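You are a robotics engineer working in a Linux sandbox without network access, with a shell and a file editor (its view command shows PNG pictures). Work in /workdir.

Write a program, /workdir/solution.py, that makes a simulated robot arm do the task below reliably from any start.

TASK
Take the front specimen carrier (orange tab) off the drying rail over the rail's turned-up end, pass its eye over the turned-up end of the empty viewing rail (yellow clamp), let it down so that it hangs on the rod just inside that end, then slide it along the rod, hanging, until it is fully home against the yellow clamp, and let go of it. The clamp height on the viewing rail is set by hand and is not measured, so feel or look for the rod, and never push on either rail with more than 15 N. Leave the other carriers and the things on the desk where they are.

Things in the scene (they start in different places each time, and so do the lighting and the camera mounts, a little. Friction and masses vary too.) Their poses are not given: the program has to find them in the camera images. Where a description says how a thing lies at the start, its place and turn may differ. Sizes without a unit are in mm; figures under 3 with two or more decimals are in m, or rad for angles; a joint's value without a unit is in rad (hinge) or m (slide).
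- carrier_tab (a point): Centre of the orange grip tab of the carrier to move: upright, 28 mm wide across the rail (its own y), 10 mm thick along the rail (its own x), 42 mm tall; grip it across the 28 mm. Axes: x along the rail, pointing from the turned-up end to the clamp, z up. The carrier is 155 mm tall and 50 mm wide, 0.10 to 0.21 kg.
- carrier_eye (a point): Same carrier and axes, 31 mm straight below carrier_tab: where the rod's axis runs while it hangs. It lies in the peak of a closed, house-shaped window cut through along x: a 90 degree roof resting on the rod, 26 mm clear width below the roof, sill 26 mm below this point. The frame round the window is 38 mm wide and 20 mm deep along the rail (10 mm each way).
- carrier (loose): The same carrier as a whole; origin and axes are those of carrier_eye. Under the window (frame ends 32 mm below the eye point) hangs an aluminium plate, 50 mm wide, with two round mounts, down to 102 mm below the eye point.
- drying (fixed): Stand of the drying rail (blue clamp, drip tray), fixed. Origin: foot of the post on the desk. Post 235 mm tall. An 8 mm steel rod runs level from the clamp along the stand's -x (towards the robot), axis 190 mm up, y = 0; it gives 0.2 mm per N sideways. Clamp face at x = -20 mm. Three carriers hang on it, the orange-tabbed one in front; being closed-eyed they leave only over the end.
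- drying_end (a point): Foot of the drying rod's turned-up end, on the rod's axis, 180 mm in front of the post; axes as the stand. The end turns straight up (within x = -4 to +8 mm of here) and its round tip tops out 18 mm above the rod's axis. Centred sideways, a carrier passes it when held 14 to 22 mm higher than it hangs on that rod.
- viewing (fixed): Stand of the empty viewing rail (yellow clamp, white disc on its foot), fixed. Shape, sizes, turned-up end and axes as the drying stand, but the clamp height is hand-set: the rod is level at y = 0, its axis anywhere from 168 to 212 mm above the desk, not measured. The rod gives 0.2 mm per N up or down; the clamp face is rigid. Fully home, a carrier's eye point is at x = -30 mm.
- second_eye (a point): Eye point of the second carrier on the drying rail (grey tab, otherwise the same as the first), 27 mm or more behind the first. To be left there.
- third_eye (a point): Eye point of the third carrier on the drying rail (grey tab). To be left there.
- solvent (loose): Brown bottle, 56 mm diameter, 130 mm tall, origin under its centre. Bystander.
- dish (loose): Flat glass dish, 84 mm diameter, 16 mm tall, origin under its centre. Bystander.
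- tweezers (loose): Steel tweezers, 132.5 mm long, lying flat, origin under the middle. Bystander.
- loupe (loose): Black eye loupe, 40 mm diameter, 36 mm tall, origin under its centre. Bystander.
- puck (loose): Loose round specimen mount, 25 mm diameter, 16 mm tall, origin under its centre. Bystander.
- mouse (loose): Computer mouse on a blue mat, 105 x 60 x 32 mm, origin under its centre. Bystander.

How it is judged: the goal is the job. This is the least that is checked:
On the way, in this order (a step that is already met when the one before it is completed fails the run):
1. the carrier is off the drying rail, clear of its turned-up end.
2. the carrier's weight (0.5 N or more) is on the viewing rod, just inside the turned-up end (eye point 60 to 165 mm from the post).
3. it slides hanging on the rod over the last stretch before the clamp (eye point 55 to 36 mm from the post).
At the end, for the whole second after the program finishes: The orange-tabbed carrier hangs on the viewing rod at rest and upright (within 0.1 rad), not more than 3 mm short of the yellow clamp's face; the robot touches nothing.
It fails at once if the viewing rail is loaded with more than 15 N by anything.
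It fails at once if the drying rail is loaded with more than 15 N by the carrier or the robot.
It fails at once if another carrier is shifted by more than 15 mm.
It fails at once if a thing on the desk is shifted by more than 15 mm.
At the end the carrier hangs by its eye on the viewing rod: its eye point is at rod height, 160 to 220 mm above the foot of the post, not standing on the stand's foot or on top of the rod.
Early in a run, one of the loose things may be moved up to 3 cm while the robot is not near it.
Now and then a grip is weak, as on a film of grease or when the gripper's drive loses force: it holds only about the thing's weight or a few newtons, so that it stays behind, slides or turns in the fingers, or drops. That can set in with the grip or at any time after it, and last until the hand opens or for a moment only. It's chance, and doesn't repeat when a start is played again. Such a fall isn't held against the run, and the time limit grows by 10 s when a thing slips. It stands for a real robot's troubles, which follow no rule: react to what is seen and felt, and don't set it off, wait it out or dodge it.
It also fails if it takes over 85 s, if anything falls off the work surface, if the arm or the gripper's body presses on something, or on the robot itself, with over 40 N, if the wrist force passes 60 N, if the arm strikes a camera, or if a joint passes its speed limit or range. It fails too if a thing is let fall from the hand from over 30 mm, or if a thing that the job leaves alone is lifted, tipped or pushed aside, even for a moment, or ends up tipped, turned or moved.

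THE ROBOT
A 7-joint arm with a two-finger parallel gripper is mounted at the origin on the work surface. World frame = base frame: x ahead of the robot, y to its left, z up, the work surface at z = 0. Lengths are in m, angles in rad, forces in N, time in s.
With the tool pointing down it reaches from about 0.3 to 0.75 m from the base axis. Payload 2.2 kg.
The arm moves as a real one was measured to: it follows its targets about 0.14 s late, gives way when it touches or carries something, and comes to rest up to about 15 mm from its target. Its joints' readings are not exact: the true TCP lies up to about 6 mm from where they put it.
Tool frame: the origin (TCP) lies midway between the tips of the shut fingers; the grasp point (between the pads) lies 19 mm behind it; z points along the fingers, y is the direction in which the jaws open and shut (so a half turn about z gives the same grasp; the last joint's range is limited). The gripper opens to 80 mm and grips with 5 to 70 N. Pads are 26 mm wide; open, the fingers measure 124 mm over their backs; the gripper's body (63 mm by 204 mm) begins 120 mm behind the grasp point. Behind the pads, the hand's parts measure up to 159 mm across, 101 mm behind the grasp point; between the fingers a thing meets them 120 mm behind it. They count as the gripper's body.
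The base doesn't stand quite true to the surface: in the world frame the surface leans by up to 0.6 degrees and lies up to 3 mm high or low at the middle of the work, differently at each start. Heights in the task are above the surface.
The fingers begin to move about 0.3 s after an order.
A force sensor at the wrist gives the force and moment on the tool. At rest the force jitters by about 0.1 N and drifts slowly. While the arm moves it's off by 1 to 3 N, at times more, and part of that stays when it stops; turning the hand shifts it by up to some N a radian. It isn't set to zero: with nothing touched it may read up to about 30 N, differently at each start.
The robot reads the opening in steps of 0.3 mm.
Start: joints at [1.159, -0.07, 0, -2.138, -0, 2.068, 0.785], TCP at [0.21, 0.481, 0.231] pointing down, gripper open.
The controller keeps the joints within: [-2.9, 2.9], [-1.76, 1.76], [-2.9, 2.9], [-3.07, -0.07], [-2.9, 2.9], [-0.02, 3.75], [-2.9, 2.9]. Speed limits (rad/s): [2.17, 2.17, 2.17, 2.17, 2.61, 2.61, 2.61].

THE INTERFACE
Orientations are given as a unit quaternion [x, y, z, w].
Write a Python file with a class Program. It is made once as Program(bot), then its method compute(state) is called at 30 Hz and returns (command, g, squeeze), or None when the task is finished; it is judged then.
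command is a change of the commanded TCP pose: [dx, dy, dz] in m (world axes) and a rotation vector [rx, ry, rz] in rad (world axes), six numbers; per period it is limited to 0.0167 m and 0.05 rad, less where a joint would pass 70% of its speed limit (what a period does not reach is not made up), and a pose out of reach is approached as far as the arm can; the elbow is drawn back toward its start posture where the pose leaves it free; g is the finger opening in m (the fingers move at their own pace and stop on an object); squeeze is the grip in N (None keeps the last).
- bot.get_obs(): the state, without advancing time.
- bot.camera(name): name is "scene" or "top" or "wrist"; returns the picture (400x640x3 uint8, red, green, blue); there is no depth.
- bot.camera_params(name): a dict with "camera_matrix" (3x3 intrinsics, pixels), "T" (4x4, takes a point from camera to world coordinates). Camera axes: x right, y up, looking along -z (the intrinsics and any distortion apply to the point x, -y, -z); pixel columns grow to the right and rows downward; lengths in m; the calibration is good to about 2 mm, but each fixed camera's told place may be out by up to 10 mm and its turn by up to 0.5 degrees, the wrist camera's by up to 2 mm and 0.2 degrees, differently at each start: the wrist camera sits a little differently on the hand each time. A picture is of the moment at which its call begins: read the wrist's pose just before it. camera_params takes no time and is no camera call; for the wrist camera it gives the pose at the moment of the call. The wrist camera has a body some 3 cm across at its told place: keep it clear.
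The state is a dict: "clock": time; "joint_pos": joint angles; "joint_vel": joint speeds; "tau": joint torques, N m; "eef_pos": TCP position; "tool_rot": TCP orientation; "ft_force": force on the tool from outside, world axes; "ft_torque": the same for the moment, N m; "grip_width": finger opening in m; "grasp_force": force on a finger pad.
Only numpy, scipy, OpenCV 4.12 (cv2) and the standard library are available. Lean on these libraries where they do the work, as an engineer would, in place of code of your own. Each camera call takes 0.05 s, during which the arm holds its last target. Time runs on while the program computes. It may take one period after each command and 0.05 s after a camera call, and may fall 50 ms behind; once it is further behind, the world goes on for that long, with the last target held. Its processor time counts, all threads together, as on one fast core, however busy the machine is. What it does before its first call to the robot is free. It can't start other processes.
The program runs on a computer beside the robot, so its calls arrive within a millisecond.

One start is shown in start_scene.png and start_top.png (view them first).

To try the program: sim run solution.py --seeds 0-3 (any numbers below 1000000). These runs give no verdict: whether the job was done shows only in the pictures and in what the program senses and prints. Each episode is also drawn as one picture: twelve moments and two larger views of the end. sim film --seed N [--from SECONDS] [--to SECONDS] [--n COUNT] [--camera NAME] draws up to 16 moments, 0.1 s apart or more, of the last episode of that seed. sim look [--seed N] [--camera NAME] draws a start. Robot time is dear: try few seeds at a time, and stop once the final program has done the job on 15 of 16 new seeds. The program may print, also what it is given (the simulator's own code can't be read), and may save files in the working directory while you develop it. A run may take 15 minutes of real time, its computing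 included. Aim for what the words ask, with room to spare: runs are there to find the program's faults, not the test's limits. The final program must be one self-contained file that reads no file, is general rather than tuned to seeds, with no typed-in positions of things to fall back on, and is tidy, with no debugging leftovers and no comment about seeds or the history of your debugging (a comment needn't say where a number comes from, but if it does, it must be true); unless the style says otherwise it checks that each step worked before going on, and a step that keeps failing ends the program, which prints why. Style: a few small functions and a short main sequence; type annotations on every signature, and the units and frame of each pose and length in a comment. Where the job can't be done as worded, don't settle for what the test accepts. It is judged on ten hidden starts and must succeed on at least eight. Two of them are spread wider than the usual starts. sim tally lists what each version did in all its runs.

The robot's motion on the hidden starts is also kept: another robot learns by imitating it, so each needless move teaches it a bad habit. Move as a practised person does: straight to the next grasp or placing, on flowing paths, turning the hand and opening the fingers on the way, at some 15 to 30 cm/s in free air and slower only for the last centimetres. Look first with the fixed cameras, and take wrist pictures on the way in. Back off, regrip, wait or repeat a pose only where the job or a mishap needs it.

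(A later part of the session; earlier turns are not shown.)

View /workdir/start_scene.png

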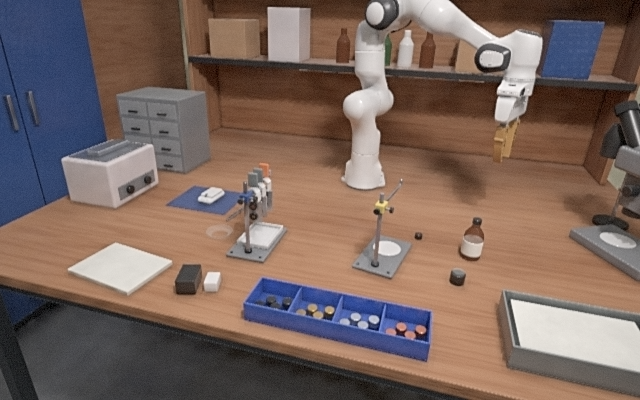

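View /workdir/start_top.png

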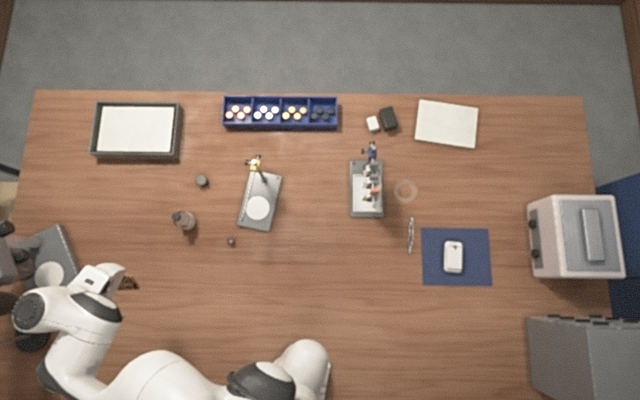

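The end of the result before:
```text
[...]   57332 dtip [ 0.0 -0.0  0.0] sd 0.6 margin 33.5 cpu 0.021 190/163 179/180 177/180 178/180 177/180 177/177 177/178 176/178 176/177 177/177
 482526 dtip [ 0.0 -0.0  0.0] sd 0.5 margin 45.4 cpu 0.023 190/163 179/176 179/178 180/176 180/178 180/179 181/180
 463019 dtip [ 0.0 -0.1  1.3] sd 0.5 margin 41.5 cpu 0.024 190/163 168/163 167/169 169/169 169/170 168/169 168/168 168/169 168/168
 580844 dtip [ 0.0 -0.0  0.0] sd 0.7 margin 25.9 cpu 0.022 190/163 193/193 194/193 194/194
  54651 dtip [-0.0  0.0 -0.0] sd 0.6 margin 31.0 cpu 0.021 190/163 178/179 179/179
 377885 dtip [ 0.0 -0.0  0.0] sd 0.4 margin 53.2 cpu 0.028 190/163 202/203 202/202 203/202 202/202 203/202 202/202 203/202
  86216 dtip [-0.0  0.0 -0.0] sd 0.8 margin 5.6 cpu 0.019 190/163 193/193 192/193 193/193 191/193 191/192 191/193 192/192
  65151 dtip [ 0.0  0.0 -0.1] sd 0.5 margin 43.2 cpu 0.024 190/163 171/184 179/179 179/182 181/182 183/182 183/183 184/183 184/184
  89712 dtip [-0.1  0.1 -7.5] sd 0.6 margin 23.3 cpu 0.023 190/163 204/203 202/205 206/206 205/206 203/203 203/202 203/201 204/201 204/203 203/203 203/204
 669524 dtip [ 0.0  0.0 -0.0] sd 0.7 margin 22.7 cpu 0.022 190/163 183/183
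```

```bash
cd /workdir; python3 rp2.py 194902 | tail -16;  python3 show.py 194902 l 6.5 10.5 4 | cut -c1-140; python3 show.py 194902 p 4 9 | cut -c1-100;  python3 show.py 194902 i 5 8; python3 rp2.py 215967 | tail -14
```

View /workdir/a.png

```text
6.86 190/163 [ 0.0  0.0  0.0  0.0  0.0  0.0  0.0  0.0  0.0  0.0  0.0  0.0  0.0  0.0  0.0  0.0  0.0  0.0  0.0  0.0  0.0  0.0  0.0  0.0  0.0  0.0  0.0  0.0]
7.11 190/163 [ 0.0  0.0  0.0  0.0  0.0  0.0  0.0  0.0  0.0  0.0  0.0  0.0  0.0  0.0  0.0  0.0  0.0  0.0  0.0  0.0  0.0  0.0  0.0  0.0  0.0  0.0  0.0  0.0]
7.36 190/163 [ 0.0  0.0  0.0  0.0  0.0  0.0  0.0  0.0  0.0  0.0  0.0  0.0  0.0  0.0  0.0  0.0  0.0  0.0  0.0  0.0  0.0  0.0  0.0  0.0  0.0  0.0  0.0  0.0]
7.61 190/163 [ 0.0  0.0  0.0  0.0  0.0  0.0  0.0  0.0  0.0  0.0  0.0  0.0  0.0  0.0  0.0  0.0  0.0  0.0  0.0  0.0  0.0  0.0  0.0  0.0  0.0  0.0  0.0  0.0]
7.86 190/163 [ 0.0  0.0  0.0  0.0  0.0  0.0  0.0  0.0  0.0  0.0  0.0  0.0  0.0  0.0  0.0  0.0  0.0  0.0  0.0  0.0  0.0  0.0  0.0  0.0  0.0  0.0  0.0  0.0]
8.11 190/163 [ 0.0  0.0  0.0  0.0  0.0  0.0  0.0  0.0  0.0  0.0  0.0  0.0  0.0  0.0  0.0  0.0  0.0  0.0  0.0  0.0  0.0  0.0  0.0  0.0  0.0  0.0  0.0  0.0]
8.36 186/183 [ 0.1  0.2  0.2  0.3  0.4  0.5  0.6  0.8  1.4  2.5  3.5  3.1  3.0  2.1  0.7  0.1  0.4  0.0  0.0  0.0  0.0  0.0  0.0  0.0  0.0  0.0  0.0  0.0]
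8.61 186/184 [ 0.2  0.2  0.2  0.3  0.4  0.6  0.8  1.3  2.1  3.8  5.2  5.5  5.5  5.5  5.1  3.6  2.1  1.0  0.6  0.1  0.1  0.0  0.0  0.0  0.1  0.1  0.1  0.1]
8.86 186/184 [ 1.3  1.1  1.0  0.9  0.8  0.8  0.8  0.7  0.7  0.7  0.6  0.5  0.5  0.7  0.7  0.5  0.6  0.8  0.8  1.1  1.4  1.9  2.0  2.0  2.6  3.0  3.6  4.5]
9.11 183/184 [ 2.0  2.0  2.1  2.1  2.2  2.2  2.3  2.2  2.2  2.2  2.3  2.3  2.4  2.4  2.5  2.6  2.7  2.9  3.0  3.1  3.2  3.3  3.3  3.3  3.2  3.1  3.0  3.0]
9.36 182/184 [ 4.6  4.9  4.6  4.8  4.9  5.0  5.0  5.1  5.2  5.2  5.2  5.4  5.6  5.8  5.8  5.2  4.3  3.4  2.6  2.1  1.5  0.8  0.4  0.4  0.5  0.5  0.5  0.5]
9.61 182/187 [ 2.1  3.0  4.2  5.0  5.1  5.0  5.1  5.2  5.4  5.7  6.0  6.4  7.0  7.0  6.6  5.1  3.5  1.8  1.1  1.1  1.3  1.3  1.3  1.1  1.0  0.7  0.5  0.4]
9.86 183/187 [ 1.2  1.8  3.1  4.3  5.0  4.9  5.0  5.0  5.2  5.5  5.8  6.3  6.7  7.0  6.4  4.6  2.9  1.7  1.2  1.1  1.1  1.0  0.7  0.9  1.3  1.9  2.2  2.2]
10.11 187/187 [ 1.4  2.3  3.6  4.5  5.1  5.4  6.0  6.1  6.5  7.0  7.0  7.2  7.2  6.6  5.0  3.1  1.5  0.7  0.7  0.8  0.9  0.9  0.7  0.6  0.7  0.6  0.7  0.9]
10.36 188/187 [ 0.8  0.3  0.4  0.5  1.0  2.1  3.4  4.3  4.6  4.7  4.9  5.3  6.1  6.7  6.9  7.0  6.1  4.6  3.4  2.3  1.2  0.6  0.6  0.8  0.6  0.8  0.5  0.6]
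 194902 dtip [-0.3 -0.6  5.7] sd 1.1 margin 4.9 cpu 0.021 190/163 186/183 186/184 183/184 182/184 182/187 183/187 187/187 188/187
 6.66 [-139.7    1.0   19.2] e [  -3.6   -1.0   -1.1] push [ -22.6   -1.4    6.2] F [   0.2    0.3    0.6] 24.7 40 take_off travel 
 6.79 [-147.8    0.7   19.1] e [  -3.9   -0.7   -0.7] push [ -27.7   -0.9    7.5] F [   0.6    0.3    0.6] 24.7 40 take_off travel 
 6.97 [-164.3    0.5   18.8] e [  -0.8   -0.6   -0.3] push [ -24.3   -1.3    6.8] F [  -0.0    0.1    0.1] 24.7 40 take_off travel 
 7.16 [-180.1    0.1   19.2] e [   0.3   -0.1   -0.7] push [ -21.3   -0.3    6.2] F [   0.2    0.2    0.2] 24.7 40 take_off travel 
 7.29 [-190.9    0.0   19.1] e [   0.1   -0.0   -0.5] push [ -22.8   -0.5    6.1] F [   0.4    0.1    0.3] 24.7 40 take_off travel 
 7.47 [-268.5  319.5   19.7] e [  -0.0   -1.2   -0.3] push [ -24.1  -21.4    6.3] F [  -0.1    0.3    0.4] 24.7 40 carry_over travel 
 7.66 [-282.5  302.5   19.3] e [   1.1   -3.4    0.3] push [  -5.9  -42.2    7.5] F [   0.2    0.9   -0.0] 24.7 40 carry_over travel 
 7.79 [-284.4  278.3   20.7] e [   1.6   -3.4   -1.3] push [  -1.7  -44.9    3.4] F [  -0.4    0.8    0.4] 24.7 40 carry_over travel 
 7.97 [-280.4  238.6   20.4] e [   1.0    0.8   -0.6] push [   2.6  -39.8    5.5] F [   0.7    0.1    0.4] 24.7 40 carry_over travel 
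 8.16 [-272.8  201.6   19.8] e [   0.2    0.4   -0.5] push [   0.1  -36.5    5.6] F [  -0.2    0.8    0.2] 24.7 40 carry_over travel 
 8.29 [-268.0  176.5   19.1] e [   0.8   -0.8    0.2] push [   2.9  -41.6    7.3] F [   0.1    0.1    0.2] 24.7 40 carry_over travel 
 8.47 [-264.6  139.5   20.5] e [   4.0    0.5    1.5] push [  11.5  -39.9    8.2] F [  -0.1    0.6    0.3] 24.7 40 carry_over travel 
 8.66 [-259.5  104.4   21.6] e [   4.8   -0.4   -1.4] push [  13.9  -39.1    1.9] F [   0.1    0.1   -0.1] 24.7 40 carry_over travel 
 8.79 [-256.0   80.1   21.9] e [   4.6   -1.5   -1.5] push [  16.2  -43.6    1.9] F [  -0.2    0.1    0.7] 24.7 40 carry_over travel 
 8.97 [-248.7   44.9   20.6] e [   4.6   -1.1   -1.5] push [  18.7  -36.8    2.1] F [  -0.1   -0.1    0.5] 24.7 40 carry_over travel 
 9.16 [-238.8   18.9   22.0] e [   4.6   -0.6   -1.8] push [  25.3  -23.5   -0.3] F [   0.1   -0.1    0.3] 24.7 40 carry_over travel 
 9.29 [-229.0    4.7   21.6] e [   4.6    1.1   -1.7] push [  27.0   -7.2   -0.8] F [  -0.4   -0.2    0.7] 24.7 40 carry_over travel 
 9.47 [-213.0    0.6   20.8] e [   1.9    1.0   -0.2] push [  18.3   -3.4    1.9] F [   0.1   -0.4    0.2] 24.7 40 thread travel 
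 9.66 [-202.2    0.3   18.8] e [   0.1    0.0    0.9] push [  15.3   -3.3    4.9] F [  -0.1    0.1    0.1] 24.7 40 thread travel 
 9.79 [-196.2   -0.5   19.2] e [   0.7    0.6    0.2] push [  17.9   -1.9    3.4] F [  -0.4   -0.1    0.6] 24.7 40 thread travel 
 9.97 [-187.2    0.0   19.9] e [   0.6   -0.2   -0.7] push [  18.6   -3.1    1.7] F [  -0.5    0.5    0.5] 24.7 40 thread travel 
10.16 [-177.9   -0.4   19.7] e [   0.4    0.1   -0.2] push [  17.7   -2.6    2.2] F [  -0.5    0.3    0.5] 24.7 40 thread travel 
10.29 [-171.1   -0.5   19.0] e [   0.4    0.3    0.1] push [  18.6   -2.2    2.9] F [  -0.3    0.0    0.6] 24.7 40 thread travel 
10.47 [-161.5   -0.4   18.6] e [  -0.5    0.2    0.2] push [  15.8   -1.9    2.8] F [  -0.1    0.1    0.5] 24.7 40 let_down travel 
cpu max [0.023, 0.024, 0.024, 0.025, 0.026]
4.03 [10, 10] tip[ 426.8  163.4  192.9] | tip[ 456.1 -165.3  192.9] | sd 12.0 lag 11 ex -134.5 ev 5.
4.28 [10, 11] tip[ 426.8  163.4  192.9] | tip[ 456.1 -165.3  192.8] | sd 12.0 lag 11 ex -134.5 ev 5.
4.53 [10, 12] tip[ 426.8  163.5  192.8] | tip[ 456.1 -165.3  192.7] | sd 12.0 lag 11 ex -134.5 ev 5.
4.78 [10, 13] tip[ 426.7  163.5  192.8] | tip[ 456.0 -165.3  192.5] | sd 12.0 lag 11 ex -166.0 ev -0
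5.03 [11, 13] tip[ 426.7  163.6  192.8] | tip[ 456.0 -165.3  192.6] | sd 12.0 lag 11 ex -134.0 ev 1.
5.28 [12, 13] tip[ 426.6  163.6  192.8] | tip[ 456.0 -165.3  192.6] | sd 12.0 lag 11 ex -134.0 ev 3.
5.53 [13, 13] tip[ 426.6  163.6  192.8] | tip[ 456.0 -165.3  192.6] | sd 12.0 lag 11 ex -134.0 ev 3.
5.78 [14, 13] tip[ 426.6  163.5  192.8] | tip[ 455.9 -165.3  192.6] | sd 12.0 lag 11 ex -134.0 ev 4.
6.03 [14, 14] tip[ 426.6  163.6  192.7] | tip[ 455.9 -165.3  192.4] | sd 12.0 lag 11 ex -134.0 ev 4.
6.11 [14, 15] tip[ 426.5  163.6  192.7] | tip[ 455.8 -165.3  192.3] | sd 12.0 lag 11 ex -134.0 ev 4.
6.36 [14, 16] tip[ 426.6  163.6  192.7] | tip[ 455.9 -165.3  192.2] | sd 12.0 lag 11 ex -134.0 ev 4.
6.61 [14, 17] tip[ 426.5  163.6  192.7] | tip[ 455.8 -165.2  192.3] | sd 12.0 lag 11 ex -134.0 ev 4.
6.86 [14, 18] tip[ 426.3  163.6  192.6] | tip[ 455.5 -165.3  192.2] | sd 12.0 lag 11 ex -134.0 ev 4.
7.11 [14, 19] tip[ 426.2  163.6  192.6] | tip[ 455.3 -165.4  192.0] | sd 12.0 lag 11 ex -134.0 ev 4.
7.36 [14, 20] tip[ 426.2  163.6  192.4] | tip[ 455.3 -165.4  191.7] | sd 12.0 lag 11 ex -134.0 ev 4.
7.61 [14, 21] tip[ 426.3  163.7  192.3] | tip[ 455.4 -165.3  191.6] | sd 12.0 lag 11 ex -134.0 ev 4.
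7.86 [14, 22] tip[ 426.8  164.1  192.1] | tip[ 456.1 -164.7  191.2] | sd 12.0 lag 11 ex -134.0 ev 4.
8.11 [14, 23] tip[ 427.1  164.1  192.7] | tip[ 456.5 -164.0  192.4] | sd 12.0 lag 11 ex -134.0 ev 4.
8.36 [14, 24] tip[ 427.5  164.3  193.4] | tip[ 457.2 -163.3  189.6] | sd 1.9 lag 11 ex -134.0 ev 4.5
8.61 [14, 25] tip[ 427.6  164.1  194.0] | tip[ 457.3 -163.4  190.5] | sd 1.8 lag 11 ex -134.0 ev 4.5
8.86 [14, 26] tip[ 427.6  164.4  194.7] | tip[ 457.4 -162.8  191.8] | sd 1.7 lag 11 ex -134.0 ev 4.5
5.00 195/169 [ 0.0  0.0  0.0  0.0  0.0  0.0  0.0  0.0  0.0  0.0  0.0  0.0  0.0  0.0  0.0  0.0  0.0  0.0  0.0  0.0  0.0  0.0  0.0  0.0  0.0  0.0  0.0  0.0]
5.25 195/169 [ 0.0  0.0  0.0  0.0  0.0  0.0  0.0  0.0  0.0  0.0  0.0  0.0  0.0  0.0  0.0  0.0  0.0  0.0  0.0  0.0  0.0  0.0  0.0  0.0  0.0  0.0  0.0  0.0]
5.50 195/169 [ 0.0  0.0  0.0  0.0  0.0  0.0  0.0  0.0  0.0  0.0  0.0  0.0  0.0  0.0  0.0  0.0  0.0  0.0  0.0  0.0  0.0  0.0  0.0  0.0  0.0  0.0  0.0  0.0]
5.75 195/169 [ 0.0  0.0  0.0  0.0  0.0  0.0  0.0  0.0  0.0  0.0  0.0  0.0  0.0  0.0  0.0  0.0  0.0  0.0  0.0  0.0  0.0  0.0  0.0  0.0  0.0  0.0  0.0  0.0]
6.00 169/169 [ 0.1  0.4  0.7  1.1  0.9  0.6  0.5  0.6  0.4  0.1  0.0  0.0  0.0  0.0  0.1  0.2  0.0  0.0  0.0  0.0  0.0  0.0  0.0  0.0  0.0  0.0  0.0  0.0]
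6.25 194/194 [ 0.1  0.0  0.1  0.1  0.2  0.2  0.3  0.2  0.2  0.0  0.4  0.6  0.4  0.6  2.5  6.4  5.4  2.3  1.0  0.7  0.8  1.9  0.2  0.1  0.0  0.3  0.1  0.0]
6.50 193/194 [ 0.8  1.1  1.7  1.5  0.7  0.3  0.1  0.1  0.2  0.4  0.3  0.4  0.8  1.8  3.6  5.6  5.4  2.7  1.5  0.9  0.6  0.4  0.3  0.6  0.9  0.0  0.0  0.1]
6.75 193/194 [ 0.3  0.4  0.4  0.4  0.5  0.6  0.6  0.7  0.8  0.8  0.9  1.3  2.5  4.5  5.4  5.7  5.4  4.6  3.1  1.4  0.9  0.8  0.7  0.6  0.5  0.5  0.4  0.4]
7.00 194/194 [ 1.7  1.9  2.2  2.6  3.0  3.4  3.9  4.4  4.2  4.8  5.4  5.8  6.1  6.3  6.4  6.6  6.7  6.6  6.3  5.5  4.7  3.9  3.5  3.3  3.0  2.5  2.0  1.5]
7.25 194/194 [ 0.8  0.9  0.9  1.0  1.0  1.0  1.1  1.3  1.5  2.0  2.8  3.8  5.3  6.9  7.7  8.0  8.1  7.6  6.0  4.1  2.4  1.1  0.7  0.6  0.5  0.4  0.3  0.3]
7.50 194/194 [ 0.5  0.5  0.5  0.7  0.8  0.9  0.8  0.8  0.8  1.1  1.8  2.6  3.8  5.5  6.8  7.7  8.3  7.4  5.6  3.9  2.4  1.3  1.0  0.9  0.7  0.5  0.5  0.4]
7.75 194/194 [ 0.8  0.7  0.8  0.8  0.9  0.9  0.9  1.0  1.1  1.8  3.1  4.2  5.1  6.5  7.4  7.6  7.6  7.2  5.8  4.1  2.8  1.6  1.3  1.4  1.3  1.2  0.9  0.6]
8.00 194/194 [ 0.8  0.9  1.1  1.2  1.2  1.1  1.0  0.9  0.9  0.9  1.4  2.3  3.5  5.9  7.3  8.0  7.9  7.2  5.8  4.1  2.2  0.9  0.6  0.6  0.6  0.7  0.7  1.4]
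 215967 dtip [-0.0  0.0 -0.2] sd 0.9 margin 24.4 cpu 0.024 190/163 190/169 195/194 195/169 169/169 194/194 193/194 194/194
```

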